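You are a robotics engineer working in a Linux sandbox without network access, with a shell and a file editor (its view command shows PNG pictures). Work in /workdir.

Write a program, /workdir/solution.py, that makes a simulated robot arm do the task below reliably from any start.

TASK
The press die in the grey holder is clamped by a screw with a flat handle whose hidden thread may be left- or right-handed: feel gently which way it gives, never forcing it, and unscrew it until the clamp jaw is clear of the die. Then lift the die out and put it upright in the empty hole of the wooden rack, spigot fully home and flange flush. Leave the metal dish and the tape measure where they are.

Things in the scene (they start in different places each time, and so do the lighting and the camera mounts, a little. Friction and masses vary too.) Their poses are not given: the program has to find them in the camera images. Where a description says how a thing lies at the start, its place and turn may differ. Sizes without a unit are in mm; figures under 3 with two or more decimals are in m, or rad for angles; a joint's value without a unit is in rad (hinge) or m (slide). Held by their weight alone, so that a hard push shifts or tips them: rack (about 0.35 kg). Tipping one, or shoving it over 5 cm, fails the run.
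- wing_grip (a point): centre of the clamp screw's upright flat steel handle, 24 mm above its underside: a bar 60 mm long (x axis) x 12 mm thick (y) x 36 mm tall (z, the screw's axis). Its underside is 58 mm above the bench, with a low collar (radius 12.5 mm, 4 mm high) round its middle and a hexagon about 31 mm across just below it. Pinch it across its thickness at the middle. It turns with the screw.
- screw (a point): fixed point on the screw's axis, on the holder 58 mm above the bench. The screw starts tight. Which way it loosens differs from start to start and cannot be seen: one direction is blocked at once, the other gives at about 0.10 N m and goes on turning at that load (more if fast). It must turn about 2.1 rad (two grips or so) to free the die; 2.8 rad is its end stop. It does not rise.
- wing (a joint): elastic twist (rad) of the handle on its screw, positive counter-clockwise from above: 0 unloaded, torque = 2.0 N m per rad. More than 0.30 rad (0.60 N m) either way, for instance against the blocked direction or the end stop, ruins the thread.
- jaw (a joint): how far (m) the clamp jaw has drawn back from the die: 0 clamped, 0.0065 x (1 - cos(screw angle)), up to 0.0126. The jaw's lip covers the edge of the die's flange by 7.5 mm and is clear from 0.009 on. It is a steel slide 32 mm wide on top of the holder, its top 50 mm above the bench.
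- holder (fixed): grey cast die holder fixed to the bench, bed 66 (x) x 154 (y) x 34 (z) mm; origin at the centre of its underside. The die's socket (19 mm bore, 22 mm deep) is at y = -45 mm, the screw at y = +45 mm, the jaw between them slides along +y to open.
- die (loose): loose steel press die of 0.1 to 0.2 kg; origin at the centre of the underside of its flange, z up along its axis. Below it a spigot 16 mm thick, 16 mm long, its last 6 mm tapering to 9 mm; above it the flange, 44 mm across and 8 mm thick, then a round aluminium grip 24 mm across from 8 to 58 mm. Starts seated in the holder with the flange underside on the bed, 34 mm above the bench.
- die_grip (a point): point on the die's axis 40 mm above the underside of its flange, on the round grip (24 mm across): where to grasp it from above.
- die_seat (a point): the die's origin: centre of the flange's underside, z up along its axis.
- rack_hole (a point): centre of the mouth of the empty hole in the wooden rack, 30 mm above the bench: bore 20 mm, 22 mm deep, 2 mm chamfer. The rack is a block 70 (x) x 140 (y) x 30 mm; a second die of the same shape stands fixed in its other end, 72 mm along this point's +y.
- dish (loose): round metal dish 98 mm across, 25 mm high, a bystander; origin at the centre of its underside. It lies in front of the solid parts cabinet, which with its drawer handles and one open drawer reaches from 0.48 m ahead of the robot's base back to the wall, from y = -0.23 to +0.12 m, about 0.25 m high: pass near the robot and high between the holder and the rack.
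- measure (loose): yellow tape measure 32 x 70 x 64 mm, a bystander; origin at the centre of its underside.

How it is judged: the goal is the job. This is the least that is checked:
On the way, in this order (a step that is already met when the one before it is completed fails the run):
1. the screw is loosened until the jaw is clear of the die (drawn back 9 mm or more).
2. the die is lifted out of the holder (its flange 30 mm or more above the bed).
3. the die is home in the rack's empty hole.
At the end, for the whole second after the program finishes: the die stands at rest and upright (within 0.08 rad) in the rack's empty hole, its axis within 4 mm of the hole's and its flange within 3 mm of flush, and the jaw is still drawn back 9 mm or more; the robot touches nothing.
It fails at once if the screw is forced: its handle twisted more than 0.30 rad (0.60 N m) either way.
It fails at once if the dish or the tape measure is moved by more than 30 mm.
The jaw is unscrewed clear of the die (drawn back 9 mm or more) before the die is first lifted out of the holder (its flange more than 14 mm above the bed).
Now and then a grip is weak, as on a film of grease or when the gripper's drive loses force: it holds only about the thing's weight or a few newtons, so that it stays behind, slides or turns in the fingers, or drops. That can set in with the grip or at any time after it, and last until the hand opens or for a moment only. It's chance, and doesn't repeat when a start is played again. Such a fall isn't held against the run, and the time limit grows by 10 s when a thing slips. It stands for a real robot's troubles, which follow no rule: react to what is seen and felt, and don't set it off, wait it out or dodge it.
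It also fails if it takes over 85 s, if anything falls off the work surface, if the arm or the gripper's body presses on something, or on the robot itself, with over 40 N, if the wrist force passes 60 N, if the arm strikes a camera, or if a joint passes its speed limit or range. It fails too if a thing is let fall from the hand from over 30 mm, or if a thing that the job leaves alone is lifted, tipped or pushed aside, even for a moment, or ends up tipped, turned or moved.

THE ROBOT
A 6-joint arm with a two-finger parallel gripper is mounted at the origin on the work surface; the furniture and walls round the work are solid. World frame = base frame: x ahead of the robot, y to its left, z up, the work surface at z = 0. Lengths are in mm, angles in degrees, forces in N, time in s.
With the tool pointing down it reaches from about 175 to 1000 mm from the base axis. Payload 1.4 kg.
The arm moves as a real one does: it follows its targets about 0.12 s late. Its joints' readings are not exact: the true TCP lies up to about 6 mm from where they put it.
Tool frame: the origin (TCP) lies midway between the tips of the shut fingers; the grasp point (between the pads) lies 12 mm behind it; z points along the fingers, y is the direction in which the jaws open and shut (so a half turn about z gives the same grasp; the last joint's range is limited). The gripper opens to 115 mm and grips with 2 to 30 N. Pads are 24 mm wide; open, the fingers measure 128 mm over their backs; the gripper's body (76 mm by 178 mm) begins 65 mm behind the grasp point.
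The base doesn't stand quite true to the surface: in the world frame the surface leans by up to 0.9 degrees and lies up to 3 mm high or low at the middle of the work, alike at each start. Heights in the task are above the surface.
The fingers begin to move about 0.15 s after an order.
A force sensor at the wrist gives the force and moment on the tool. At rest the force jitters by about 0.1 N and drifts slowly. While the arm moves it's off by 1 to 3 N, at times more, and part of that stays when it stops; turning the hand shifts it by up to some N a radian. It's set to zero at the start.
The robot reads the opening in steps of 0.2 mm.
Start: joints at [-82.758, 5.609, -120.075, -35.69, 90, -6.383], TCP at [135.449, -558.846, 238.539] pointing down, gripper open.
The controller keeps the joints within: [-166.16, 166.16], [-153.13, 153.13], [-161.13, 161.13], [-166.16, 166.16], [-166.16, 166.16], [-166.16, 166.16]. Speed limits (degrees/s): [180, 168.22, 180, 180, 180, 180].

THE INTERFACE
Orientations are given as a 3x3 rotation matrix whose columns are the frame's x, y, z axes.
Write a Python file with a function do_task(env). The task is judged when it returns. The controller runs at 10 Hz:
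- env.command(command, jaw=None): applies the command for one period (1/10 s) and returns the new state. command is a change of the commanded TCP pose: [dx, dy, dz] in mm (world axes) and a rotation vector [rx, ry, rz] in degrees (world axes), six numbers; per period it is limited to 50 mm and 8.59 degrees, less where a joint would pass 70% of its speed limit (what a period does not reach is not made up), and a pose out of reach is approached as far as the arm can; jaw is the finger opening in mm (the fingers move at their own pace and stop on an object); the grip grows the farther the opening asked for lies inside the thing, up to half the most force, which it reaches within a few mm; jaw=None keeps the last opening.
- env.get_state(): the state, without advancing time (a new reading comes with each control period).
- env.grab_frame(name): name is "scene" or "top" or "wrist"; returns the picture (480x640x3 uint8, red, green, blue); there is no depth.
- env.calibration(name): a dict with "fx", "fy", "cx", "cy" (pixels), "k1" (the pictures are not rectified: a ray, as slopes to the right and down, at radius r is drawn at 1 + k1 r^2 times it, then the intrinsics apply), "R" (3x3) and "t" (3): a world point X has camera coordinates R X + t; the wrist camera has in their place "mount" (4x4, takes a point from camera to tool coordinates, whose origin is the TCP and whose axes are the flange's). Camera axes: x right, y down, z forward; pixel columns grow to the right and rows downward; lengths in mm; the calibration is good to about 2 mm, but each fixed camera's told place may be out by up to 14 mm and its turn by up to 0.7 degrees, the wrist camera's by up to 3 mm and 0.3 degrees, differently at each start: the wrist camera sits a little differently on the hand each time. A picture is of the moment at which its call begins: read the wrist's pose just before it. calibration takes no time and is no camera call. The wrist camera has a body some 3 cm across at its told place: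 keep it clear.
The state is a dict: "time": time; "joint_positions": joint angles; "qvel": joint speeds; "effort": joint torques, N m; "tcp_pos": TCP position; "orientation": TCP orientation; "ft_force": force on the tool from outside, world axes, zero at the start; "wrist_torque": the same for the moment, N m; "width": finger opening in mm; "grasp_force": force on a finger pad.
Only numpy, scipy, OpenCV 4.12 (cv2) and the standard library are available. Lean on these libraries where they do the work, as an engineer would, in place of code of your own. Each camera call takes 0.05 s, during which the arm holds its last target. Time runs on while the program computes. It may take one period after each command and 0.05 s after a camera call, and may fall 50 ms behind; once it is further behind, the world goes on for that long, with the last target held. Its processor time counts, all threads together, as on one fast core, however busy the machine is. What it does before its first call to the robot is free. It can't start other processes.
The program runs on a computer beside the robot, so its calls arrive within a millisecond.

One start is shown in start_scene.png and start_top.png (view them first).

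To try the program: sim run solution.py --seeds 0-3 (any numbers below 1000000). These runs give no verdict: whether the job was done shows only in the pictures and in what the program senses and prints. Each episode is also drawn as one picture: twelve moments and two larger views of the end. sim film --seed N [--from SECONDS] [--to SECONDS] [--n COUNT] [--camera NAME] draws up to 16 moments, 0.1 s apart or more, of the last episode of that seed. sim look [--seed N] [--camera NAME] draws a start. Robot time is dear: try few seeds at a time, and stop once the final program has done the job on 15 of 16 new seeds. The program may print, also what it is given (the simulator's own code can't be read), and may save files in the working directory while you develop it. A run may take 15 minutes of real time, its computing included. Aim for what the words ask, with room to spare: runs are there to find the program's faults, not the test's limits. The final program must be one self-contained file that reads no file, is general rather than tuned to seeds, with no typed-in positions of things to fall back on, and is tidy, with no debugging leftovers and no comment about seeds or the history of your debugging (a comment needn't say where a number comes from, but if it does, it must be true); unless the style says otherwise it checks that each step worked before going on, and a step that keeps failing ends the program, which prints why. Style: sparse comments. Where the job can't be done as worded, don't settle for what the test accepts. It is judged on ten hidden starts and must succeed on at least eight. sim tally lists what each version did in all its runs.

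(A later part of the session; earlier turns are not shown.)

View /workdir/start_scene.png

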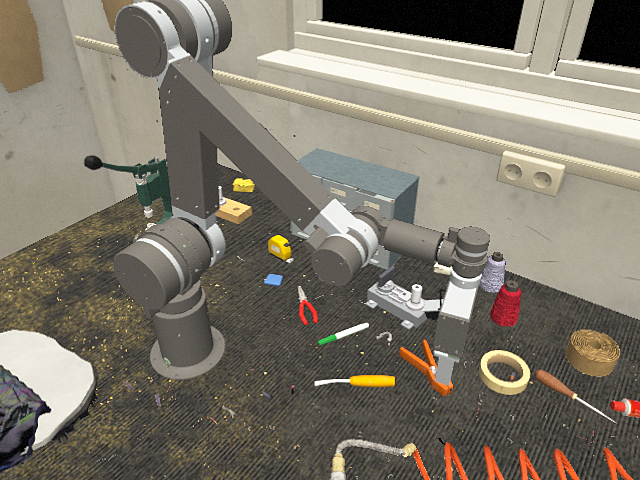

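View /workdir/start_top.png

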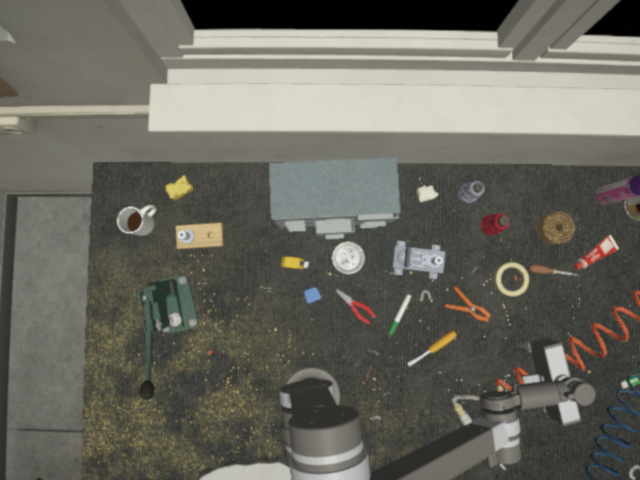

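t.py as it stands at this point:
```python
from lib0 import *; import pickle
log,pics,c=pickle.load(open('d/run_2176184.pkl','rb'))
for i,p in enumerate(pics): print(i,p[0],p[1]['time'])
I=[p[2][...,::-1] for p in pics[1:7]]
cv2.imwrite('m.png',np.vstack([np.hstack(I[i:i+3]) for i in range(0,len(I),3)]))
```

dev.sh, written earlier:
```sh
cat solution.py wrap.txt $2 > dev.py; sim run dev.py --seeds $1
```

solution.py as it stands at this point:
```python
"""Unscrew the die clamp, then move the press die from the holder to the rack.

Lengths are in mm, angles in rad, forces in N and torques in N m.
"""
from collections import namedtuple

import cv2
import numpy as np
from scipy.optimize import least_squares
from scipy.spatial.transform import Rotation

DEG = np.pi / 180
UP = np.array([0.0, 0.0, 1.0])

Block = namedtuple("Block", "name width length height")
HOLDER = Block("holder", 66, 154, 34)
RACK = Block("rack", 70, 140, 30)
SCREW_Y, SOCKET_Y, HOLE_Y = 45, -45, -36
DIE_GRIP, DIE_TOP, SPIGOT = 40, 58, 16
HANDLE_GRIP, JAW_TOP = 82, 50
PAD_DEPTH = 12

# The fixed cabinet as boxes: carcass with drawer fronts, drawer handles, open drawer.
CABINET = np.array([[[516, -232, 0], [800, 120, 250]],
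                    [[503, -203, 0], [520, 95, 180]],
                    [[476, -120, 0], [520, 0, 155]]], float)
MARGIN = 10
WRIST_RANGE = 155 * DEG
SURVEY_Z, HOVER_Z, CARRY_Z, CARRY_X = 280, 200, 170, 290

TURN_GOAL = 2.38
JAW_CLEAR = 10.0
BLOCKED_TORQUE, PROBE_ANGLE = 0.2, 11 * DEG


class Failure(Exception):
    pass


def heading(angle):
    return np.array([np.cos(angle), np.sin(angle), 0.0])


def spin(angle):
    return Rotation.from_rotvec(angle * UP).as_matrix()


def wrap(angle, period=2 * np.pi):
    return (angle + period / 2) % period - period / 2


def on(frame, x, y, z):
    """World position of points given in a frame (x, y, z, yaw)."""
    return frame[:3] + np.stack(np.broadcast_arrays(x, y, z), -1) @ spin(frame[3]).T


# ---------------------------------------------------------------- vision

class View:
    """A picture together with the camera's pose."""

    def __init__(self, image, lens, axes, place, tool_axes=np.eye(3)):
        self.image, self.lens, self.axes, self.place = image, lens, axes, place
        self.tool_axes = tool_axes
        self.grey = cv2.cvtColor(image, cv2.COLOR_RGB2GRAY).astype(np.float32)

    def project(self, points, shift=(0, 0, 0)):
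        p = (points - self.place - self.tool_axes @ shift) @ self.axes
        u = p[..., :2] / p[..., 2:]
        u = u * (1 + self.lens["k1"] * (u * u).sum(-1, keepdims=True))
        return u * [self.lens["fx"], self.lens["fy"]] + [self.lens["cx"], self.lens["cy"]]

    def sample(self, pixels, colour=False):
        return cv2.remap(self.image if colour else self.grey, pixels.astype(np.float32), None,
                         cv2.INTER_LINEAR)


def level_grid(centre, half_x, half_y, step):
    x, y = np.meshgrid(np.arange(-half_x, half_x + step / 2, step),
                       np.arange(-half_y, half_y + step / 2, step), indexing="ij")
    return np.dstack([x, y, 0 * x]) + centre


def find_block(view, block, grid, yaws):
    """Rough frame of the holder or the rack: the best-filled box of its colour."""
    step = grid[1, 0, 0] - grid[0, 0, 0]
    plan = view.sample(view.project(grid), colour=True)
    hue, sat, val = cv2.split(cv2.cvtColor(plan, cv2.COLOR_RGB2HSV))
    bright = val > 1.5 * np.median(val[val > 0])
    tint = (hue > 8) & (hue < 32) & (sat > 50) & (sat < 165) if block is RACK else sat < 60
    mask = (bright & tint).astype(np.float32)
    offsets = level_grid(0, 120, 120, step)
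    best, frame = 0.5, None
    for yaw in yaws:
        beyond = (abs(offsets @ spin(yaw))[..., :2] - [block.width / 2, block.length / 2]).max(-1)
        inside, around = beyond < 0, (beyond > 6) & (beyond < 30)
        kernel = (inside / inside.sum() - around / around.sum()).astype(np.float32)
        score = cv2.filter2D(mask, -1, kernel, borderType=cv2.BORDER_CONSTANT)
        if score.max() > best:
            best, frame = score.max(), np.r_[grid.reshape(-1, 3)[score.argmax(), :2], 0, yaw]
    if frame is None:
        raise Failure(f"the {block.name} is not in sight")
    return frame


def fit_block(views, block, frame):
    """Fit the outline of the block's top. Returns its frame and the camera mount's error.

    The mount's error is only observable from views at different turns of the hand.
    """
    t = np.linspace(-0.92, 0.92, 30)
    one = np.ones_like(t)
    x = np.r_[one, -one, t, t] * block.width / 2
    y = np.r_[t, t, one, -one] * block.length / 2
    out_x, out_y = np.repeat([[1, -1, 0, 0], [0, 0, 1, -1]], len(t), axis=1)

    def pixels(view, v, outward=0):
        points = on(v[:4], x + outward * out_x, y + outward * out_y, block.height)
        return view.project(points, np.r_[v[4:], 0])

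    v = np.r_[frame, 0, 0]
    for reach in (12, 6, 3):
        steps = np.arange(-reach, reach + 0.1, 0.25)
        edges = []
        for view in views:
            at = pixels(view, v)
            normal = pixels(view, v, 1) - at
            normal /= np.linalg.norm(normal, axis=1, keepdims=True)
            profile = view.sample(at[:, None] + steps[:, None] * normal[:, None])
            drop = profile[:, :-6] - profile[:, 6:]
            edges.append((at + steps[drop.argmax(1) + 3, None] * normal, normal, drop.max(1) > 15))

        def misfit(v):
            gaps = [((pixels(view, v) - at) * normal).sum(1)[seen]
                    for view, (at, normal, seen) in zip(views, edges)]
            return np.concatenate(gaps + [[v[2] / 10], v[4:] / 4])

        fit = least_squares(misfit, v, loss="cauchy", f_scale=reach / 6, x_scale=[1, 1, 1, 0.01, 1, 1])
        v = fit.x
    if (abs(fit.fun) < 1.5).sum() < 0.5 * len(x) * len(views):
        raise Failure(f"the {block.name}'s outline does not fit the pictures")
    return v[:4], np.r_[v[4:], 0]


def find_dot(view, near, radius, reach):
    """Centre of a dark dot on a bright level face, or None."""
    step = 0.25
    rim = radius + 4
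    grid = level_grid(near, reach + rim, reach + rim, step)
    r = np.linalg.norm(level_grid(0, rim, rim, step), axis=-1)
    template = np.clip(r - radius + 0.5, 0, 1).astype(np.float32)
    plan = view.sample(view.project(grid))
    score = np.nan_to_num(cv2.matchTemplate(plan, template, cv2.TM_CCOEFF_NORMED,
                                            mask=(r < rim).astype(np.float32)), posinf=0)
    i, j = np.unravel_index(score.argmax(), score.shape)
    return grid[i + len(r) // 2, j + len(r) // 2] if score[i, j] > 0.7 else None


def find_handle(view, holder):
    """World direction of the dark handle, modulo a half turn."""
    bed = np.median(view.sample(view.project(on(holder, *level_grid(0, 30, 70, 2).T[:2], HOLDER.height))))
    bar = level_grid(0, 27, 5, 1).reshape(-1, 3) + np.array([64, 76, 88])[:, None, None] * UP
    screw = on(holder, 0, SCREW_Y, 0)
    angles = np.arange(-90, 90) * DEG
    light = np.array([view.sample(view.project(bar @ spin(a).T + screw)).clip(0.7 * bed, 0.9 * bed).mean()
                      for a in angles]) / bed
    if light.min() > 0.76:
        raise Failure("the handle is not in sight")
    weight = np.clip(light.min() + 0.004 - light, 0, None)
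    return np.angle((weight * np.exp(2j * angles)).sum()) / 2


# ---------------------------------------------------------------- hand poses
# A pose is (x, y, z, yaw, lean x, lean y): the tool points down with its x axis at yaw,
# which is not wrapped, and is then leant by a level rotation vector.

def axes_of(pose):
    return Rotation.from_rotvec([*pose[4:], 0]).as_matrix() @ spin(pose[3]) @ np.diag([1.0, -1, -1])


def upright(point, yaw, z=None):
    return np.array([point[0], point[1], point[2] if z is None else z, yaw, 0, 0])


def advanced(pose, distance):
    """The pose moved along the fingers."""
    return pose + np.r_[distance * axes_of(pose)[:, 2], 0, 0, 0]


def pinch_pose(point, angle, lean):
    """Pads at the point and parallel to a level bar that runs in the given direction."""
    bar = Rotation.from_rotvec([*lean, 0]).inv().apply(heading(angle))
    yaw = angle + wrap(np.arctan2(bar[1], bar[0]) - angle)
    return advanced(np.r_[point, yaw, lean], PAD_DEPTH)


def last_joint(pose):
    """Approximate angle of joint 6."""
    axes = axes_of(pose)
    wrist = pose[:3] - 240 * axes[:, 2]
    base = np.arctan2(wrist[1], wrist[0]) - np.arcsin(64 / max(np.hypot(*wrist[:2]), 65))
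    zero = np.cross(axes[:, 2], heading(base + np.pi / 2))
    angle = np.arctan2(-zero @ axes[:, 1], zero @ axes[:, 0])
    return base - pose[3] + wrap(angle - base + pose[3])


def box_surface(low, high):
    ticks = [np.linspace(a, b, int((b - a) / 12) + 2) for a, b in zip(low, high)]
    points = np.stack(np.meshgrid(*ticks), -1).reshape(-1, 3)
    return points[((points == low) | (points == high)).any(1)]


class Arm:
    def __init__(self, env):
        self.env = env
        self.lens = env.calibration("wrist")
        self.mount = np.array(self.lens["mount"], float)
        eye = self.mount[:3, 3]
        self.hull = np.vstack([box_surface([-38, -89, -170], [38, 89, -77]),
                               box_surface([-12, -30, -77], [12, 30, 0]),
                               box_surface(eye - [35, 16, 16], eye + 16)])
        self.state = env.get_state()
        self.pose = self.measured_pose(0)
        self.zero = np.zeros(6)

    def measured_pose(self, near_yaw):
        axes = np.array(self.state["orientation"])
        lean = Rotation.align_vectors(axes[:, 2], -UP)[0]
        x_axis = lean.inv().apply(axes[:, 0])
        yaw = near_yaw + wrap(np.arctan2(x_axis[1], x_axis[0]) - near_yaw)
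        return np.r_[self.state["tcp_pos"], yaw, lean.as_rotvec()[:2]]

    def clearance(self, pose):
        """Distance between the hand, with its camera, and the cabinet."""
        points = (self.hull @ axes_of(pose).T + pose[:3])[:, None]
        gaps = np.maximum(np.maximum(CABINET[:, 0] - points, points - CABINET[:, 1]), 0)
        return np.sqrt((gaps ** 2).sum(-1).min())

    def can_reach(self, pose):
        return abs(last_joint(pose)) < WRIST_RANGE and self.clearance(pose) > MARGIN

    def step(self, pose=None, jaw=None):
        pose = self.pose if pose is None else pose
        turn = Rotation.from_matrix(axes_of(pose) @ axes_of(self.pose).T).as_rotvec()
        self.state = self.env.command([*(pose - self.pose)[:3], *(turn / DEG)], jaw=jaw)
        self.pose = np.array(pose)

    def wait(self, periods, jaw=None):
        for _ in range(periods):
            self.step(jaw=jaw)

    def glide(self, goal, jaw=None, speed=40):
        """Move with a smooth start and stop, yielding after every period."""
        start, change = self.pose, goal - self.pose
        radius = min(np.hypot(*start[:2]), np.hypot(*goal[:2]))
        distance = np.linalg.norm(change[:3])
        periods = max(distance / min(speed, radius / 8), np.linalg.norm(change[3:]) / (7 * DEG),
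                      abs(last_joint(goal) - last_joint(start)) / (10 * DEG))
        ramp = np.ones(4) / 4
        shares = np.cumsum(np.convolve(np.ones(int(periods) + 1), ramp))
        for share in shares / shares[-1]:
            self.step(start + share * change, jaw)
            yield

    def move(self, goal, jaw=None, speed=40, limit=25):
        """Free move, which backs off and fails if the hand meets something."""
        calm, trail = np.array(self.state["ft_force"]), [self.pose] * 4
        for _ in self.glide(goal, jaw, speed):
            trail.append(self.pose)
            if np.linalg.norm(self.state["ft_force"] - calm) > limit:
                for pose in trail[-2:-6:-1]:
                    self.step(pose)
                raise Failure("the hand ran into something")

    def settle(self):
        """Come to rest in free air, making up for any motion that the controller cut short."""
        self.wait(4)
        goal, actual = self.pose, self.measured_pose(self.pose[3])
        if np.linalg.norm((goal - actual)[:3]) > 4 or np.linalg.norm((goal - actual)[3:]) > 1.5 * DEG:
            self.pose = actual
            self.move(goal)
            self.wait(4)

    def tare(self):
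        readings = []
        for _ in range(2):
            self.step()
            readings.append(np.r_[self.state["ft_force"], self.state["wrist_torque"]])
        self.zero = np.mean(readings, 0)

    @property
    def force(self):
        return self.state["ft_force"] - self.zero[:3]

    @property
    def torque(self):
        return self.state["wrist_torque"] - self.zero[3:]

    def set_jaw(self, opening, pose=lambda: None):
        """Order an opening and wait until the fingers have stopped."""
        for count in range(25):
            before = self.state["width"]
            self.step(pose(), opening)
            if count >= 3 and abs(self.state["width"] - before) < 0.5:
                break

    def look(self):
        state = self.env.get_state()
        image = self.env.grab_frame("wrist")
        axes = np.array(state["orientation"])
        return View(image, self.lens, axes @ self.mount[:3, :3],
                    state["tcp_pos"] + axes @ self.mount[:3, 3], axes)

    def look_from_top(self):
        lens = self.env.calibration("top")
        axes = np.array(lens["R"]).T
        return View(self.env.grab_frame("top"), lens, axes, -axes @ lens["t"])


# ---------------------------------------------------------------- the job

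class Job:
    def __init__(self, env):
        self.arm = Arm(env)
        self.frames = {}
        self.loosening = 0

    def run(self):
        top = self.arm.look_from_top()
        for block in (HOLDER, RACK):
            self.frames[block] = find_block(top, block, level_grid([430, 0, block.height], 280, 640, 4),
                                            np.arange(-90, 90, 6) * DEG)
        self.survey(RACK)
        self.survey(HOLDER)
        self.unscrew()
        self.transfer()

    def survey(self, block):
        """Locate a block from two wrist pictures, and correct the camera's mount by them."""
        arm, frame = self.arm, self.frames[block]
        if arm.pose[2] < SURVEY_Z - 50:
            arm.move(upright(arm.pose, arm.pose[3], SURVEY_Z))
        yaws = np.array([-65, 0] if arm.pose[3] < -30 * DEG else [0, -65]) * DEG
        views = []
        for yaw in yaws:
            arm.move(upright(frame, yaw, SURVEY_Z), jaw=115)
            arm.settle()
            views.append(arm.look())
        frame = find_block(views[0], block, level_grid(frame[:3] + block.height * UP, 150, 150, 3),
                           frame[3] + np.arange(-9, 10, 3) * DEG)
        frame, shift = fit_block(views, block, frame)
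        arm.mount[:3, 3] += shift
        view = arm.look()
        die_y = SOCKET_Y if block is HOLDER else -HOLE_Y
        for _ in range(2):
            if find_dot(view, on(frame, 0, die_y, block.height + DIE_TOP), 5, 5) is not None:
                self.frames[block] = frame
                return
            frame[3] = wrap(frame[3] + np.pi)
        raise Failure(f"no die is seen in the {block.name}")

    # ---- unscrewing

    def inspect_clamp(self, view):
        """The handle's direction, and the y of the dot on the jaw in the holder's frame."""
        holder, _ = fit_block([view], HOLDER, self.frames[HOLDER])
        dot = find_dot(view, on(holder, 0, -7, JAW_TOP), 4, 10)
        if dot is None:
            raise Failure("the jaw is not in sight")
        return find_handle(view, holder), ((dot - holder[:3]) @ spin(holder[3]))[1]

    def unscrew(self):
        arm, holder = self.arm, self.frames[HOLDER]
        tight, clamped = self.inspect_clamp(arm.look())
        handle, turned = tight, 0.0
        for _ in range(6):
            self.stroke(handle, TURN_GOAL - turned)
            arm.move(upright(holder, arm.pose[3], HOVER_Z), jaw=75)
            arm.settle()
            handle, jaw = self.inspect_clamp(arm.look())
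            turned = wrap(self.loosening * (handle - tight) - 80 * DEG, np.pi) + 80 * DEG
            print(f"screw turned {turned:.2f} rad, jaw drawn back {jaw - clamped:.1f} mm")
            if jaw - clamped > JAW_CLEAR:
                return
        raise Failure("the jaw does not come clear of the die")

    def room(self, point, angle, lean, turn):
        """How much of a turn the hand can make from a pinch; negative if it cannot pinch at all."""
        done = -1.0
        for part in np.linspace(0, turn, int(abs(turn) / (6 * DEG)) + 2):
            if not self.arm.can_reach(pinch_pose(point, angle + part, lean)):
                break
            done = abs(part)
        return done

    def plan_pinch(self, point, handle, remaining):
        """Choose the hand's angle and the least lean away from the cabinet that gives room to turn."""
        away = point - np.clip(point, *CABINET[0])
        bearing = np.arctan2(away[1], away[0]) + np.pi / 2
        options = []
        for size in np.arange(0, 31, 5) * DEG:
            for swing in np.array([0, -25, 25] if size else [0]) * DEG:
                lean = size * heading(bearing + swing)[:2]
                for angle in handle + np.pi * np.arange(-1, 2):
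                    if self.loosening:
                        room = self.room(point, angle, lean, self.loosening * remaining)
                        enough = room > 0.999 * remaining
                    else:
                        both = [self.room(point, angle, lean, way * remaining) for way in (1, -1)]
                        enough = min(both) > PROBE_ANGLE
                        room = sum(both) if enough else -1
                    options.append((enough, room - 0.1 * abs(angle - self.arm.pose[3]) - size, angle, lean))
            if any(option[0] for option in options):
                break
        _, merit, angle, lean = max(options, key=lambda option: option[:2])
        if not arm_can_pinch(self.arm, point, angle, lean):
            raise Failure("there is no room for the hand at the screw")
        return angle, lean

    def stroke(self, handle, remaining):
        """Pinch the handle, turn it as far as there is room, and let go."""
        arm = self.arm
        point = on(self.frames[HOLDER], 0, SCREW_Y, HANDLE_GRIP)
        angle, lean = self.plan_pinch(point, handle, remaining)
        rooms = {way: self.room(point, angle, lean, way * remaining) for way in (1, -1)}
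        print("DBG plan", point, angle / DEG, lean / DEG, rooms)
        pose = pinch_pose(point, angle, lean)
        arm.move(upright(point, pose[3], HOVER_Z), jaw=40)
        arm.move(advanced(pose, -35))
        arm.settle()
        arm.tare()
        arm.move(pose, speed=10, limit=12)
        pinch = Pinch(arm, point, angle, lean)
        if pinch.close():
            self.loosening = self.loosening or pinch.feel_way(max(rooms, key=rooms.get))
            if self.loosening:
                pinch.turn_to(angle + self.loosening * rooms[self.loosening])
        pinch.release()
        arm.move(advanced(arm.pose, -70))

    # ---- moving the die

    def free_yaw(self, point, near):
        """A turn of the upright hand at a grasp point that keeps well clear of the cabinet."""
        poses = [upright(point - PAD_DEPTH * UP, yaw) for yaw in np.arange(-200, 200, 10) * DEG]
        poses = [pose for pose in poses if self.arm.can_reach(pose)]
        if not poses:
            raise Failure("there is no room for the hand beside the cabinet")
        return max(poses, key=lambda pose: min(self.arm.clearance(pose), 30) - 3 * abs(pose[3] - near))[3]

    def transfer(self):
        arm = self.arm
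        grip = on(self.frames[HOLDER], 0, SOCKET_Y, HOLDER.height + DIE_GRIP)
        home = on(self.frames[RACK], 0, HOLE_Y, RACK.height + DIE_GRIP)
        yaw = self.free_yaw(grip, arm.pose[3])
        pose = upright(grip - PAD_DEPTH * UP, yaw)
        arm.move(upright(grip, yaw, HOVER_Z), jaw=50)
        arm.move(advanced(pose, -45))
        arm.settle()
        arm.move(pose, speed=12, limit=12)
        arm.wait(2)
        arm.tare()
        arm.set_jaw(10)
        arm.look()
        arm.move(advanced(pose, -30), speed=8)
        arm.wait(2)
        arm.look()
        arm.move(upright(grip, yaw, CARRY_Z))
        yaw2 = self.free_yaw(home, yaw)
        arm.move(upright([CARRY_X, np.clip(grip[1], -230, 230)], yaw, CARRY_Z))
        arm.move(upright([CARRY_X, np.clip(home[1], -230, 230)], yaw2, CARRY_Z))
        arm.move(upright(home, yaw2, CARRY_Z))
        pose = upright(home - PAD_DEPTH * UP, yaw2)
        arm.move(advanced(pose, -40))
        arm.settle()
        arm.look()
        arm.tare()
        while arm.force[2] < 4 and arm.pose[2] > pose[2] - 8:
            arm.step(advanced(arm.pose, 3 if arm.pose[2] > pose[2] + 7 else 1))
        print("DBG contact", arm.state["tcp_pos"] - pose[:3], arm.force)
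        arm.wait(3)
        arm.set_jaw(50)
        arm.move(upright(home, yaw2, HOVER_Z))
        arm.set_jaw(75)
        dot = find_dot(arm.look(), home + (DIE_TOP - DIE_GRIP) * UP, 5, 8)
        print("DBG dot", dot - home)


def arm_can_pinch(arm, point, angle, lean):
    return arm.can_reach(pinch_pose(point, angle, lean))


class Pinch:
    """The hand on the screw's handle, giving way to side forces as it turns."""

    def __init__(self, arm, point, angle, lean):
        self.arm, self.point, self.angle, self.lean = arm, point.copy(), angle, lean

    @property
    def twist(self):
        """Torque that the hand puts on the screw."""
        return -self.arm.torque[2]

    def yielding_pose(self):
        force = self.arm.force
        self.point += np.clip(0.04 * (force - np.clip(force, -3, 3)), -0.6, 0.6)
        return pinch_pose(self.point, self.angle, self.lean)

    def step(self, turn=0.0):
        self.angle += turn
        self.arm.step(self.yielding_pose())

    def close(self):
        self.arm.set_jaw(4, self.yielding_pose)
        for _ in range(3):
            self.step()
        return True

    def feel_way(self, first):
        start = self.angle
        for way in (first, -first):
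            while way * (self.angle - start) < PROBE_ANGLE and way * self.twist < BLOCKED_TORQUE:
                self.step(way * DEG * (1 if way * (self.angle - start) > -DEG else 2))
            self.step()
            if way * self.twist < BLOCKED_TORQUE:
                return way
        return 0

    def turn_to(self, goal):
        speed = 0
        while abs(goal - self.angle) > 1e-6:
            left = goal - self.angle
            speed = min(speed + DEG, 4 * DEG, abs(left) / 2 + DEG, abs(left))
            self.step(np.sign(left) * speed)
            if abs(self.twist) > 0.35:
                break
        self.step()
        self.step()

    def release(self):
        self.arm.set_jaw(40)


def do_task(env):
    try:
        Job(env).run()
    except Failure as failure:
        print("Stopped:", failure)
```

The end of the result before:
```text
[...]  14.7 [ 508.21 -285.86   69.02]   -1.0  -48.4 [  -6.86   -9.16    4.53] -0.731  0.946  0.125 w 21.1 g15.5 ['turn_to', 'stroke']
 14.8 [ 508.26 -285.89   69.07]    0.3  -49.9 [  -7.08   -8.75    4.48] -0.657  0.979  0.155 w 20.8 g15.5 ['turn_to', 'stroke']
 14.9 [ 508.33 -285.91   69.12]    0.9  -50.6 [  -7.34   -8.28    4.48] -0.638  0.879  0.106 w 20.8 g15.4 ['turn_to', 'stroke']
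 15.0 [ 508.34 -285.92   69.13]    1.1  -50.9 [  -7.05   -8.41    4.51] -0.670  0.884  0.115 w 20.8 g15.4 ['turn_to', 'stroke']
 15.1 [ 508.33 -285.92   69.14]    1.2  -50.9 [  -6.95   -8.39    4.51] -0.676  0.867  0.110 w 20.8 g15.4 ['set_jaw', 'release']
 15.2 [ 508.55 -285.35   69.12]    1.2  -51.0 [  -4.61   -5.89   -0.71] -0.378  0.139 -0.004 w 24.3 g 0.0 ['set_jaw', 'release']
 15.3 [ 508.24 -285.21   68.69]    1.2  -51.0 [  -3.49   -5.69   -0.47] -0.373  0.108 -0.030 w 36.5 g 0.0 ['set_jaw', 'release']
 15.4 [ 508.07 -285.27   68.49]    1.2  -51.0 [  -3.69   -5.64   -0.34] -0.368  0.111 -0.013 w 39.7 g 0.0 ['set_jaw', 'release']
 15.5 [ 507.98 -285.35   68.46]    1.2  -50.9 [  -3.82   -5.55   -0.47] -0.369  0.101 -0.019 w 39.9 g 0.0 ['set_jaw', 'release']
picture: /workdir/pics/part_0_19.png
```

```bash
cd /workdir; cat > t.py <<'E'
import pickle,numpy as np
np.set_printoptions(precision=3,suppress=True,linewidth=150)
for f,a,b,t0 in [('d/run_2176774.pkl',12.45,15.85,12.3),('d/run_2176774.pkl',21.55,23.35,21.4),('d/run_2176774.pkl',28.45,29.25,28.3),('d/run_2176776.pkl',12.55,15.15,12.45)]:
    log,pics,c=pickle.load(open(f,'rb')); z=[s for s,*_ in log if abs(s['time']-t0)<.12]
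    F0=np.mean([s['ft_force'] for s in z],0);T0=np.mean([s['wrist_torque'] for s in z],0)
    S=[s for s,*_ in log if a<s['time']<b]
    for L in (.1,.14,.18,.22):
        print(L,np.array([-(s['wrist_torque']-T0-np.cross(L*np.array(s['orientation'])[:,2],s['ft_force']-F0))[2] for s in S])[::2])
    print()
# hand's own inertia free: die inertia while carrying
log,pics,c=pickle.load(open('d/run_2176184.pkl','rb'))
S=[s for s,*_ in log if 25.3<s['time']<28.9]; P=np.array([s['tcp_pos'] for s in S]); A=np.diff(P,2,axis=0)/10
T=np.array([s['wrist_torque'] for s in S])[1:-1]; print(np.polyfit(A[:,1],T[:,0],1),np.polyfit(A[:,0],T[:,1],1),'m~0.21')
for f in['d/run_2176774.pkl','d/run_2176776.pkl']:
    log,pics,c=pickle.load(open(f,'rb'))
    from solution import *
    e=[]
    for s,*_ in log:
        a=Arm.__new__(Arm); a.state=s; p=a.measured_pose(np.radians(s['joint_positions'][0]-s['joint_positions'][5])); e.append(last_joint(p)/DEG-s['joint_positions'][5])
    q=np.array([s['joint_positions'] for s,*_ in log]); print(min(e),max(e),q.min(0),q.max(0))
E
python3 t.py
```

View /workdir/pics/part_0_19.png

```text
0.1 [ 0.008 -0.007  0.01   0.061  0.117  0.151  0.104  0.021  0.009 -0.002 -0.053 -0.099 -0.098 -0.107 -0.116 -0.105 -0.102]
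0.14 [-0.012 -0.027 -0.015  0.039  0.095  0.127  0.07  -0.023 -0.04  -0.044 -0.076 -0.103 -0.089 -0.097 -0.105 -0.096 -0.093]
0.18 [-0.032 -0.047 -0.04   0.017  0.074  0.104  0.036 -0.067 -0.089 -0.086 -0.099 -0.106 -0.079 -0.086 -0.095 -0.086 -0.083]
0.22 [-0.052 -0.067 -0.065 -0.005  0.053  0.08   0.002 -0.111 -0.138 -0.127 -0.122 -0.11  -0.07  -0.076 -0.085 -0.077 -0.073]

0.1 [-0.044 -0.049 -0.043 -0.075 -0.155 -0.116 -0.029 -0.044 -0.007]
0.14 [-0.04  -0.042 -0.041 -0.083 -0.177 -0.116 -0.015 -0.067 -0.046]
0.18 [-0.036 -0.035 -0.038 -0.091 -0.2   -0.116  0.    -0.091 -0.085]
0.22 [-0.031 -0.029 -0.035 -0.099 -0.223 -0.116  0.015 -0.114 -0.124]

0.1 [-0.008  0.018  0.032  0.041]
0.14 [-0.014 -0.003 -0.003  0.003]
0.18 [-0.021 -0.024 -0.037 -0.036]
0.22 [-0.027 -0.045 -0.072 -0.074]

0.1 [ 0.061  0.036  0.001 -0.007 -0.025  0.012 -0.02   0.025 -0.008 -0.021 -0.011 -0.029  0.013]
0.14 [0.043 0.022 0.008 0.006 0.026 0.069 0.031 0.077 0.053 0.036 0.044 0.021 0.063]
0.18 [0.024 0.009 0.015 0.019 0.077 0.125 0.082 0.129 0.114 0.093 0.098 0.071 0.113]
0.22 [ 0.006 -0.004  0.021  0.032  0.128  0.182  0.133  0.181  0.175  0.15   0.152  0.121  0.163]

[-0.098 -0.002] [0.099 0.033] m~0.21
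-1.5465495766557584 0.019922646191105287 [ -82.717  -35.998 -151.747 -115.782   89.482  -48.433] [  20.106   36.501 -120.144  -20.759  110.138   85.143]
-1.0891570417862155 -0.004397932559609075 [ -82.699  -23.567 -141.056  -41.168   89.931  -57.34 ] [  13.624   27.551 -111.858  -25.226  114.17    78.639]
```

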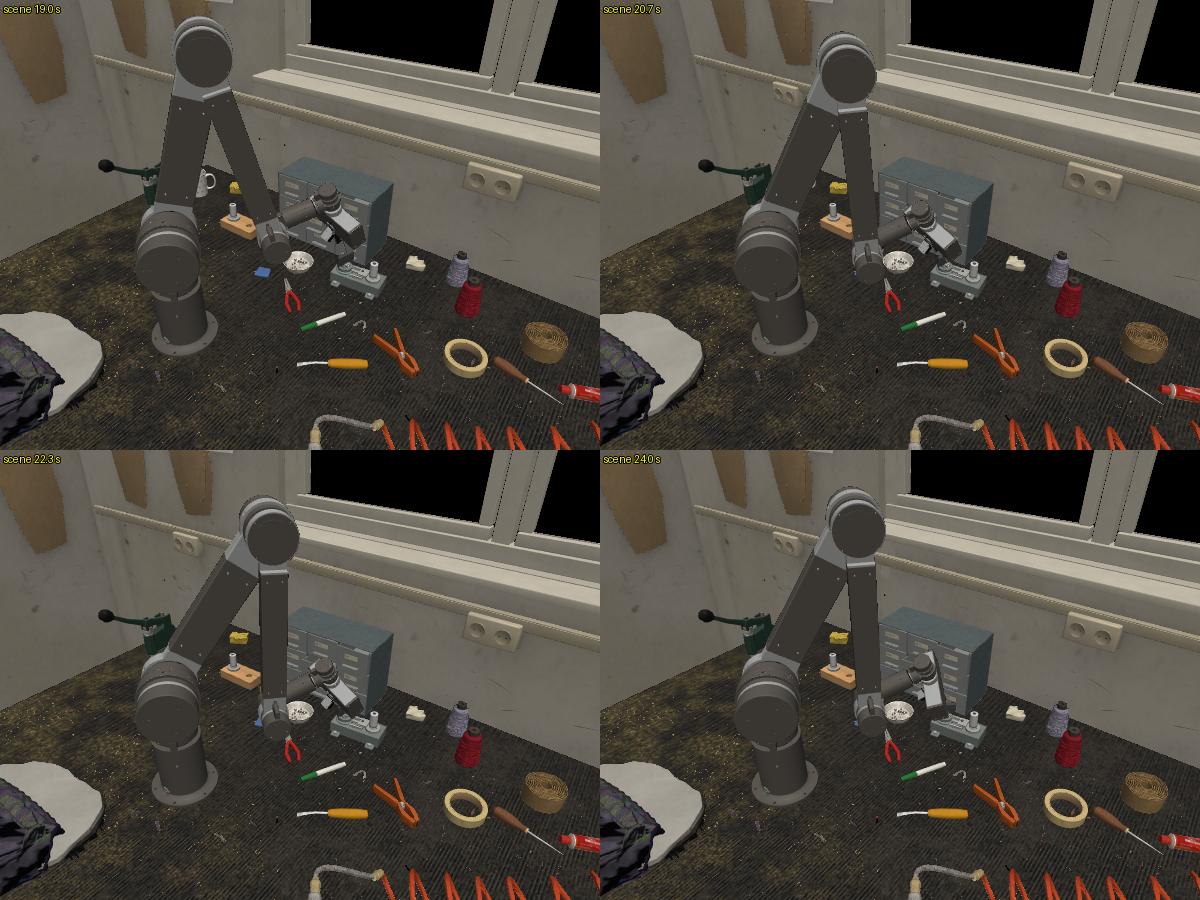

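```bash
cd /workdir; cat > t.py <<'E'
import solution as S; from solution import *; import pickle
np.set_printoptions(precision=0,suppress=True,linewidth=200)
c=pickle.load(open('d/s0.pkl','rb'))
class E:
    def calibration(s,n): return c[0][n]
    def get_state(s): return c[1]
arm=Arm(E())
CAB=np.array([[[527,-231,0],[800,0,250]],[[515,-225,0],[800,118,250]],[[502,-201,0],[520,95,180]],[[476,-118,0],[520,0,152]]],float)
o=np.load('d/dist.npy')
for r in o:
    p=np.array([r[1]+9,r[2]-17,80]); d=np.array([r[3]+9,r[4]-17,0]); a=r[7]*DEG
    S.CABINET=CAB
    if min(arm.clearance(pinch_pose(p,x,(0,0))) for x in np.arange(0,360,10)*DEG)>7: continue
    S.CABINET=np.r_[CAB,[[d-[12,12,0],d+[12,12,90]]]]
    away=p-np.clip(p,*CAB[1]); b=np.arctan2(away[1],away[0])+np.pi/2
    out=[]
    for way in(1,-1):
        best=None
        for size in np.arange(0,46,5)*DEG:
            for sw in np.array([0,-15,15,-30,30,-45,45])*DEG:
                for fl in (0,np.pi):
                    if all(arm.clearance(pinch_pose(p,a+fl+way*t,size*heading(b+sw)[:2]))>7 for t in np.arange(12,137,8)*DEG): best=(round(size/DEG),round(sw/DEG),round(fl)); break
                if best: break
            if best: break
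        out.append(best)
    best=None
    for size in np.arange(0,46,5)*DEG:
        for sw in np.array([0,-15,15,-30,30,-45,45,-60,60])*DEG:
            for fl in (0,np.pi):
                if not best and all(arm.clearance(pinch_pose(p,a+fl+t,size*heading(b+sw)[:2]))>7 for t in np.arange(-12,13,6)*DEG): best=(round(size/DEG),round(sw/DEG),round(fl))
    print(int(r[0]),p[:2],r[7],'probe',best,out)
E
python3 t.py
```

```text
7 [ 450. -266.] -29.999999999999996 probe (20, 0, 0) [(20, 0, 0), (20, 0, 0)]
13 [ 490. -298.] -29.999999999999996 probe (20, 0, 0) [(20, 0, 0), (20, 0, 0)]
14 [ 435. -244.] 0.0 probe (0, 0, 3) [(20, 0, 0), (20, 0, 0)]
16 [ 511. -309.] 10.0 probe (20, 0, 0) [(20, 0, 0), (20, 0, 0)]
18 [ 434. -254.] -29.999999999999996 probe (15, 0, 0) [(15, 0, 0), (15, 0, 0)]
19 [ 447. -208.] 5.0 probe (10, 30, 3) [(35, 0, 0), (35, 0, 0)]
20 [ 503. -289.] -10.0 probe (30, 15, 0) [(30, -30, 0), (30, -30, 0)]
31 [ 507. -317.] -10.0 probe (10, 0, 0) [(15, 0, 0), (15, 0, 0)]
32 [ 435. -246.] -14.999999999999998 probe (15, 0, 0) [(20, 0, 0), (20, 0, 0)]
33 [ 479. -284.] 0.0 probe (25, 0, 0) [(25, 0, 0), (25, 0, 0)]
35 [ 455. -261.] 10.0 probe (5, 0, 3) [(25, 0, 0), (25, 0, 0)]
39 [ 435. -238.] -14.999999999999998 probe (15, 0, 0) [(20, 0, 0), (20, 15, 0)]
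51 [ 479. -294.] 14.999999999999998 probe (10, 0, 0) [(20, 0, 0), (20, 0, 0)]
52 [ 446. -280.] -25.0 probe (15, 0, 0) [(15, 0, 0), (10, 15, 0)]
55 [ 439. -210.] -14.999999999999998 probe (15, 0, 0) [(30, 0, 0), (30, 0, 0)]
60 [ 440. -211.] 20.0 probe (0, 0, 3) [(30, 0, 0), (30, 0, 0)]
63 [ 475. -292.] 0.0 probe (20, 0, 0) [(20, 0, 0), (20, 0, 0)]
67 [ 443. -268.] 0.0 probe (5, 0, 3) [(15, 0, 0), (15, 0, 0)]
73 [ 420. -251.] 20.0 probe (0, 0, 0) [(10, 0, 0), (5, 0, 0)]
77 [ 411. -244.] -5.0 probe (0, 0, 0) [(5, 0, 0), (5, 0, 0)]
78 [ 456. -300.] 25.0 probe (0, 0, 3) [(10, 0, 0), (5, -15, 0)]
79 [ 447. -218.] 14.999999999999998 probe (0, 0, 3) [(30, 15, 0), (30, 15, 0)]
80 [ 459. -292.] 0.0 probe (10, 0, 0) [(15, 0, 0), (15, 0, 0)]
81 [ 427. -196.] 0.0 probe (10, 15, 0) [(25, 0, 0), (25, 0, 0)]
85 [ 475. -284.] 0.0 probe (25, 0, 0) [(25, 0, 0), (25, 0, 0)]
92 [ 431. -208.] 0.0 probe (5, 15, 3) [(25, 0, 0), (25, 0, 0)]
93 [ 451. -268.] -5.0 probe (15, 15, 0) [(20, 0, 0), (20, 0, 0)]
101 [ 440. -275.] 20.0 probe (0, 0, 3) [(10, 0, 0), (15, 0, 0)]
```

```bash
cd /workdir; python3 - <<'E'
s=open('solution.py').read()
def rep(a,b):
    global s
    assert s.count(a)==1,a
    s=s.replace(a,b)
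rep(s[s.index("# The fixed cabinet"):s.index("class Failure")],'''SENSOR_TO_PADS = 0.165  # m

# The fixed cabinet as boxes: drawer fronts, right side, drawer handles, open drawer.
CABINET = np.array([[[515, -225, 0], [800, 120, 250]],
                    [[527, -231, 0], [800, 0, 250]],
                    [[502, -201, 0], [520, 95, 180]],
                    [[476, -118, 0], [520, 0, 152]]], float)
MARGIN = 7
WRIST_RANGE = 158 * DEG
SURVEY_Z, HOVER_Z, CARRY_Z, CARRY_X = 280, 200, 170, 310

TURN_GOAL = 2.42
JAW_CLEAR = 10.0
PROBE_ANGLE = 19 * DEG
BLOCKED_TWIST, MOST_TWIST = 0.19, 0.33


''')
rep('''        self.state = env.get_state()
        self.pose = self.measured_pose(0)
        self.zero = np.zeros(6)
''','''        self.obstacles = CABINET
        self.state = env.get_state()
        self.pose = self.measured_pose(0)
        self.unloaded = []
        self.sensor_offset = np.zeros(3)
        self.zero = np.zeros(6)
''')
rep('''and the cabinet."""''','''and the nearest obstacle."""''')
rep("np.maximum(CABINET[:, 0] - points, points - CABINET[:, 1])","np.maximum(self.obstacles[:, 0] - points, points - self.obstacles[:, 1])")
rep(s[s.index("    def tare(self)"):s.index("    def set_jaw")],'''    def learn_sensor_offset(self):
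        """From readings at rest, fit the part of the force offset that turns with the hand."""
        self.unloaded.append((np.c_[self.state["orientation"], np.eye(3)], self.state["ft_force"]))
        rows, forces = zip(*self.unloaded)
        self.sensor_offset = np.linalg.lstsq(np.vstack(rows), np.concatenate(forces), rcond=0.05)[0][:3]

    def wrench(self):
        force = self.state["ft_force"] - self.state["orientation"] @ self.sensor_offset
        return np.r_[force, self.state["wrist_torque"]]

    def tare(self):
        first = self.wrench()
        self.step()
        self.zero = (first + self.wrench()) / 2

    @property
    def force(self):
        return (self.wrench() - self.zero)[:3]

    @property
    def moment(self):
        """Moment on the hand about the point between the pads."""
        lever = SENSOR_TO_PADS * axes_of(self.pose)[:, 2]
        return (self.wrench() - self.zero)[3:] - np.cross(lever, self.force)

''')
rep('''            arm.settle()
            views.append''','''            arm.settle()
            arm.learn_sensor_offset()
            views.append''')
s=s[:s.index("    def unscrew(self)")]+'''    def unscrew(self):
        arm, holder = self.arm, self.frames[HOLDER]
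        die = on(holder, 0, SOCKET_Y, 0)
        arm.obstacles = np.r_[CABINET, [[die - [12, 12, 0], die + [12, 12, HOLDER.height + DIE_TOP]]]]
        tight, clamped = self.inspect_clamp(arm.look())
        handle, turned = tight, 0.0
        for _ in range(6):
            self.stroke(handle, TURN_GOAL - turned)
            arm.move(upright(holder, arm.pose[3], HOVER_Z), jaw=75)
            arm.settle()
            handle, jaw = self.inspect_clamp(arm.look())
            if jaw - clamped < 3:
                seen = wrap(handle - tight, np.pi)
                self.loosening = int(np.sign(seen)) if abs(seen) > 6 * DEG else 0
            turned = wrap(self.loosening * (handle - tight) - 80 * DEG, np.pi) + 80 * DEG
            print(f"Screw turned {self.loosening * turned:+.2f} rad, jaw drawn back {jaw - clamped:.1f} mm.")
            if jaw - clamped > JAW_CLEAR:
                arm.obstacles = CABINET
                return
        raise Failure("the jaw does not come clear of the die")

    def room(self, point, angle, lean, turn):
        """How much of a turn the hand can make from a pinch."""
        done = 0.0
        for part in np.linspace(0, turn, int(abs(turn) / (5 * DEG)) + 2):
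            if not self.arm.can_reach(pinch_pose(point, angle + part, lean)):
                break
            done = abs(part)
        return done

    def plan_pinch(self, point, handle, remaining):
        """The hand's angle, and the least lean away from the cabinet that gives it room to turn.

        Until the thread's direction is known, room to feel both ways is enough.
        """
        away = point - np.clip(point, *CABINET[0])
        axis = np.arctan2(away[1], away[0]) + np.pi / 2
        ways = [self.loosening] if self.loosening else [1, -1]
        needed = remaining if self.loosening else PROBE_ANGLE
        options = []
        for size in np.arange(0, 36, 5) * DEG:
            for swing in np.array([0, -15, 15, -30, 30] if size else [0]) * DEG:
                lean = size * heading(axis + swing)[:2]
                for angle in wrap(handle, np.pi) + np.pi * np.arange(-1, 2):
                    rooms = [self.room(point, angle, lean, way * remaining) for way in ways]
                    merit = sum(rooms) - 2 * size - 0.1 * abs(swing) - 0.1 * abs(angle - self.arm.pose[3])
                    if min(rooms) > 0.9 * min(needed, PROBE_ANGLE):
                        options.append((min(rooms) > needed - 0.01, merit, angle, lean))
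            if any(option[0] for option in options):
                break
        if not options:
            raise Failure("there is no room for the hand to turn the screw")
        return max(options, key=lambda option: option[:2])[2:]

    def stroke(self, handle, remaining):
        """Pinch the handle, turn it as far as there is room, and let go."""
        arm = self.arm
        point = on(self.frames[HOLDER], 0, SCREW_Y, HANDLE_GRIP)
        angle, lean = self.plan_pinch(point, handle, remaining)
        rooms = {way: self.room(point, angle, lean, way * remaining) for way in (1, -1)}
        print("DBG plan", point, angle / DEG, lean / DEG, rooms, arm.sensor_offset)
        pose = pinch_pose(point, angle, lean)
        arm.move(advanced(pose, pose[2] - HOVER_Z), jaw=40)
        arm.move(advanced(pose, -35))
        arm.settle()
        arm.tare()
        arm.move(pose, speed=10, limit=12)
        pinch = Pinch(arm, point, angle, lean)
        try:
            pinch.close()
            self.loosening = self.loosening or pinch.feel_way(max(rooms, key=rooms.get))
            pinch.turn_to(angle + self.loosening * rooms[self.loosening])
        except Setback as setback:
            print(f"Letting go of the handle: {setback}.")
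        arm.set_jaw(40)
        arm.move(advanced(arm.pose, -90))

    # ---- moving the die

    def seat(self, block, height):
        """A point on the axis of a die that is home in the holder's socket or the rack's hole."""
        return on(self.frames[block], 0, SOCKET_Y if block is HOLDER else HOLE_Y, block.height + height)

    def grip_pose(self, block):
        """The upright hand on a seated die, turned to keep well clear of the cabinet."""
        arm = self.arm
        poses = [upright(self.seat(block, DIE_GRIP - PAD_DEPTH), yaw) for yaw in np.arange(-200, 200, 10) * DEG]
        poses = [pose for pose in poses if arm.can_reach(pose)]
        if not poses:
            raise Failure("there is no room for the hand beside the cabinet")
        return max(poses, key=lambda pose: min(arm.clearance(pose), 30) - 3 * abs(pose[3] - arm.pose[3]))

    def die_sag(self):
        """How far the die has slid down from the proper grip, told by the dot on its top."""
        view = self.arm.look()
        tcp, axes = np.array(self.arm.state["tcp_pos"]), view.tool_axes
        top = tcp - (DIE_TOP - DIE_GRIP + PAD_DEPTH) * axes[:, 2]
        dot = find_dot(view, top + 5 * axes[:, 0], 4.7, 11)
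        if dot is None or self.arm.state["width"] < 20:
            return np.inf
        eye, dot = (view.place - top) @ axes, (dot - top) @ axes
        return -eye[2] * dot[0] / (eye[0] - dot[0])

    def lift_from_holder(self):
        arm = self.arm
        pose = self.grip_pose(HOLDER)
        arm.move(upright(pose, pose[3], HOVER_Z), jaw=50)
        arm.move(advanced(pose, -45))
        arm.settle()
        arm.move(pose, speed=12, limit=12)
        arm.set_jaw(10)
        if abs(arm.state["width"] - 24) > 3:
            raise Setback("the fingers missed the die")
        gripped = self.die_sag()
        arm.move(advanced(pose, -12), speed=5, limit=12)
        for height in (12, 30):
            if height > 12:
                arm.move(advanced(pose, -height), speed=10, limit=12)
            arm.step()
            sag = self.die_sag()
            print("DBG sag", gripped, sag, arm.state["grasp_force"])
            if not sag - gripped < 3:
                self.lower(pose[2] + min(sag - gripped, height))
                raise Setback("the die slid in the fingers")

    def carry(self):
        arm = self.arm
        start, goal = arm.pose, self.grip_pose(RACK)
        route = [upright(start, start[3], CARRY_Z)]
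        if start[1] * goal[1] < 0 or abs(start[1]) < 200:
            route += [upright([CARRY_X, np.clip(pose[1], -230, 230)], pose[3], CARRY_Z) for pose in (start, goal)]
        for pose in route + [upright(goal, goal[3], CARRY_Z)]:
            for _ in arm.glide(pose):
                if arm.state["width"] < 18:
                    raise Setback("the die fell from the fingers")
        return goal

    def lower(self, home_z):
        """Lower the held die until it rests on something; True if that is at the expected height."""
        arm = self.arm
        arm.tare()
        while arm.force[2] < 4 and arm.pose[2] > home_z - 4:
            pose = advanced(arm.pose, np.clip((arm.pose[2] - home_z - 2) / 2, 1, 3.5))
            side = arm.force[:2]
            pose[:2] += np.clip(0.15 * (side - np.clip(side, -1.5, 1.5)), -0.7, 0.7)
            arm.step(pose)
        print("DBG contact", arm.state["tcp_pos"][2] - home_z, arm.force)
        return arm.state["tcp_pos"][2] < home_z + 4

    def insert(self, goal):
        arm = self.arm
        for _ in range(3):
            arm.move(advanced(goal, -55))
            arm.settle()
            sag = self.die_sag()
            print("DBG sag", sag)
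            if sag == np.inf:
                raise Setback("the die is not upright in the fingers")
            arm.move(advanced(goal, -min(sag + SPIGOT + 10, 55)), speed=15)
            if self.lower(goal[2] + sag):
                return
            print("The die stopped short of home; looking at the rack again.")
            arm.move(upright(goal, goal[3], CARRY_Z))
            arm.settle()
            self.frames[RACK], _ = fit_block([arm.look()], RACK, self.frames[RACK])
            goal = self.grip_pose(RACK)
        raise Failure("the die does not go into the rack's hole")

    def is_seated(self, block):
        arm = self.arm
        view = arm.look()
        self.frames[block], _ = fit_block([view], block, self.frames[block])
        top = self.seat(block, DIE_TOP)
        dot = find_dot(view, top, 5, 8)
        print("DBG dot", None if dot is None else dot - top)
        return dot is not None and np.linalg.norm(dot - top) < 3.5

    def transfer(self):
        arm = self.arm
        for _ in range(4):
            try:
                self.lift_from_holder()
                self.insert(self.carry())
            except Setback as setback:
                print(f"Setback: {setback}.")
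            arm.set_jaw(50)
            arm.move(upright(arm.pose, arm.pose[3], HOVER_Z))
            arm.wait(4, jaw=75)
            near = min(self.frames, key=lambda block: np.linalg.norm(self.frames[block][:2] - arm.pose[:2]))
            if not self.is_seated(near):
                raise Failure("the die is lost")
            if near is RACK:
                print("The die is home in the rack.")
                return
        raise Failure("the die could not be moved to the rack")


class Pinch:
    """The hand on the screw's handle, giving way to side forces as it turns."""

    def __init__(self, arm, point, angle, lean):
        self.arm, self.point, self.angle, self.lean = arm, point.copy(), angle, lean

    @property
    def twist(self):
        """Torque that the hand puts on the screw."""
        return -self.arm.moment[2]

    def yielding_pose(self):
        force = self.arm.force
        self.point += np.clip(0.04 * (force - np.clip(force, -2, 2)), -0.6, 0.6)
        return pinch_pose(self.point, self.angle, self.lean)

    def step(self, turn=0.0):
        self.angle += turn
        self.arm.step(self.yielding_pose())
        # Leaning pads stand further apart on the flat handle.
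        cant = np.arcsin(abs(axes_of(self.arm.pose)[2, 1]))
        spread = self.arm.state["width"] - 12 - 17 * np.tan(cant)
        if spread > 3 + 4 * np.linalg.norm(self.lean):
            raise Setback("the handle turns in the fingers")
        if self.arm.state["width"] < 9:
            raise Setback("the fingers are not on the handle")
        if np.linalg.norm(self.arm.force) > 25:
            raise Setback("the hand is pressing on something")

    def close(self):
        self.arm.set_jaw(4, self.yielding_pose)
        for _ in range(3):
            self.step(-np.clip(self.twist / 10, -DEG, DEG))

    def resists(self, way, limit):
        """Whether the twist passes the limit and stays there once the hand has paused."""
        limit += 0.08 * np.linalg.norm(self.lean)
        for _ in range(3):
            if way * self.twist < limit:
                return False
            self.step()
        return True

    def feel_way(self, first):
        """Creep each way in turn; returns the way in which the screw goes on giving."""
        start = self.angle
        for way in (first, -first):
            while not self.resists(way, BLOCKED_TWIST):
                travel = way * (self.angle - start)
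                if travel > PROBE_ANGLE - DEG:
                    return way
                self.step(way * DEG * (2 if travel < -2 * DEG else 1))
        raise Setback("the screw gives neither way")

    def turn_to(self, goal):
        speed = DEG
        while abs(goal - self.angle) > 1e-6:
            left = goal - self.angle
            speed = min(speed + DEG / 2, 4 * DEG, abs(left) / 2 + DEG, abs(left))
            self.step(np.sign(left) * speed)
            if self.resists(np.sign(left), MOST_TWIST):
                self.step(-np.sign(left) * 5 * DEG)
                raise Setback("the screw resists")
        self.step()
        self.step()


def do_task(env):
    try:
        Job(env).run()
    except Failure as failure:
        print(f"Stopped: {failure}.")
'''
rep('''class Failure(Exception):
    pass
''','''class Failure(Exception):
    """The job cannot go on."""


class Setback(Exception):
    """A step went wrong and can be tried again."""
''')
open('solution.py','w').write(s)
E
cat > sumy.py <<'E'
import pickle,sys,numpy as np
for f in sys.argv[1:]:
    log,pics,c=pickle.load(open(f,'rb')); out=[]; z=None
    g=[s['grasp_force'] for s,cmd,j,n in log if ('carry' in n or 'turn_to' in n or 'feel_way' in n or 'lower' in n)]
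    for s,cmd,j,n in log:
        if 'tare' in n: z=s
        if 'feel_way' in n or 'turn_to' in n:
            out.append(-(s['wrist_torque']-z['wrist_torque']-np.cross(.165*np.array(s['orientation'])[:,2],s['ft_force']-z['ft_force']))[2] if 'feel_way' in n else 0)
    q=np.array([s['joint_positions'] for s,*_ in log])
    print(f,'probe twist %.2f %.2f'%(min(out),max(out)),'min grip %.1f'%min(g),'j3 %.0f j6 %.0f'%(q[:,2].min(),abs(q[:,5]).max()))
E
sh dev.sh 19-20
```

```text
seed 19: ran (44.93 s, 0.28 s of it while the program computed)
  peaks (forces smoothed over 0.04 s; joint_speed as a share of its limit): {'wrist_N': 10.6, 'joint_speed': 0.59}
  printed:
    DBG plan [ 443.92 -208.08   78.31] -173.04737241644898 [ 5.   -8.66] {1: np.float64(0.6914285714285714), -1: np.float64(0.3457142857142857)} [-0.56 -0.83  0.15]
    Screw turned -0.30 rad, jaw drawn back -0.1 mm.
    DBG plan [ 443.92 -208.08   78.31] -10.423821659792285 [ -0. -30.] {1: np.float64(2.1167237483979813), -1: np.float64(2.1167237483979813)} [-0.56 -0.83  0.15]
    Screw turned -2.23 rad, jaw drawn back 10.8 mm.
    DBG sag -2.1794606199914393 -2.1793415858766796 14.98568370938301
    DBG sag -2.1794606199914393 -2.1793549264417105 14.985763281583786
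    DBG sag -2.2284414004533515
    DBG contact 1.9272056147922854 [-1.29 -0.82  7.33]
    DBG dot [0.5  0.25 0.  ]
    The die is home in the rack.
    d/run_2179777.pkl
seed 20: ran (46.55 s, 0.3 s of it while the program computed)
  peaks (forces smoothed over 0.04 s; joint_speed as a share of its limit): {'wrist_N': 11.5, 'joint_speed': 0.39}
  printed:
    DBG plan [ 507.23 -290.25   78.96] -13.474413684103391 [29.69  4.29] {1: np.float64(2.0742857142857143), -1: np.float64(2.42)} [-4.7   0.01 -0.09]
    Screw turned +2.03 rad, jaw drawn back 9.0 mm.
    DBG plan [ 507.23 -290.25   78.96] -77.27695358983968 [24.82 -2.95] {1: np.float64(0.3919717389003772), -1: np.float64(0.3919717389003772)} [-4.7   0.01 -0.09]
    Screw turned +2.40 rad, jaw drawn back 10.9 mm.
    DBG sag 4.2422724617240855 4.242277562138609 14.999914169311523
    DBG sag 4.2422724617240855 4.2422978476084126 14.99984085559845
    DBG sag 4.644069837248435
    DBG contact -2.8049579316407147 [0.02 0.57 0.08]
    DBG dot [ 0.   -0.25  0.  ]
    The die is home in the rack.
    d/run_2179777.pkl
seed 19 drawn, picture: /workdir/pics/film_9_19.png
seed 20 drawn, picture: /workdir/pics/film_9_20.png
2 run
```

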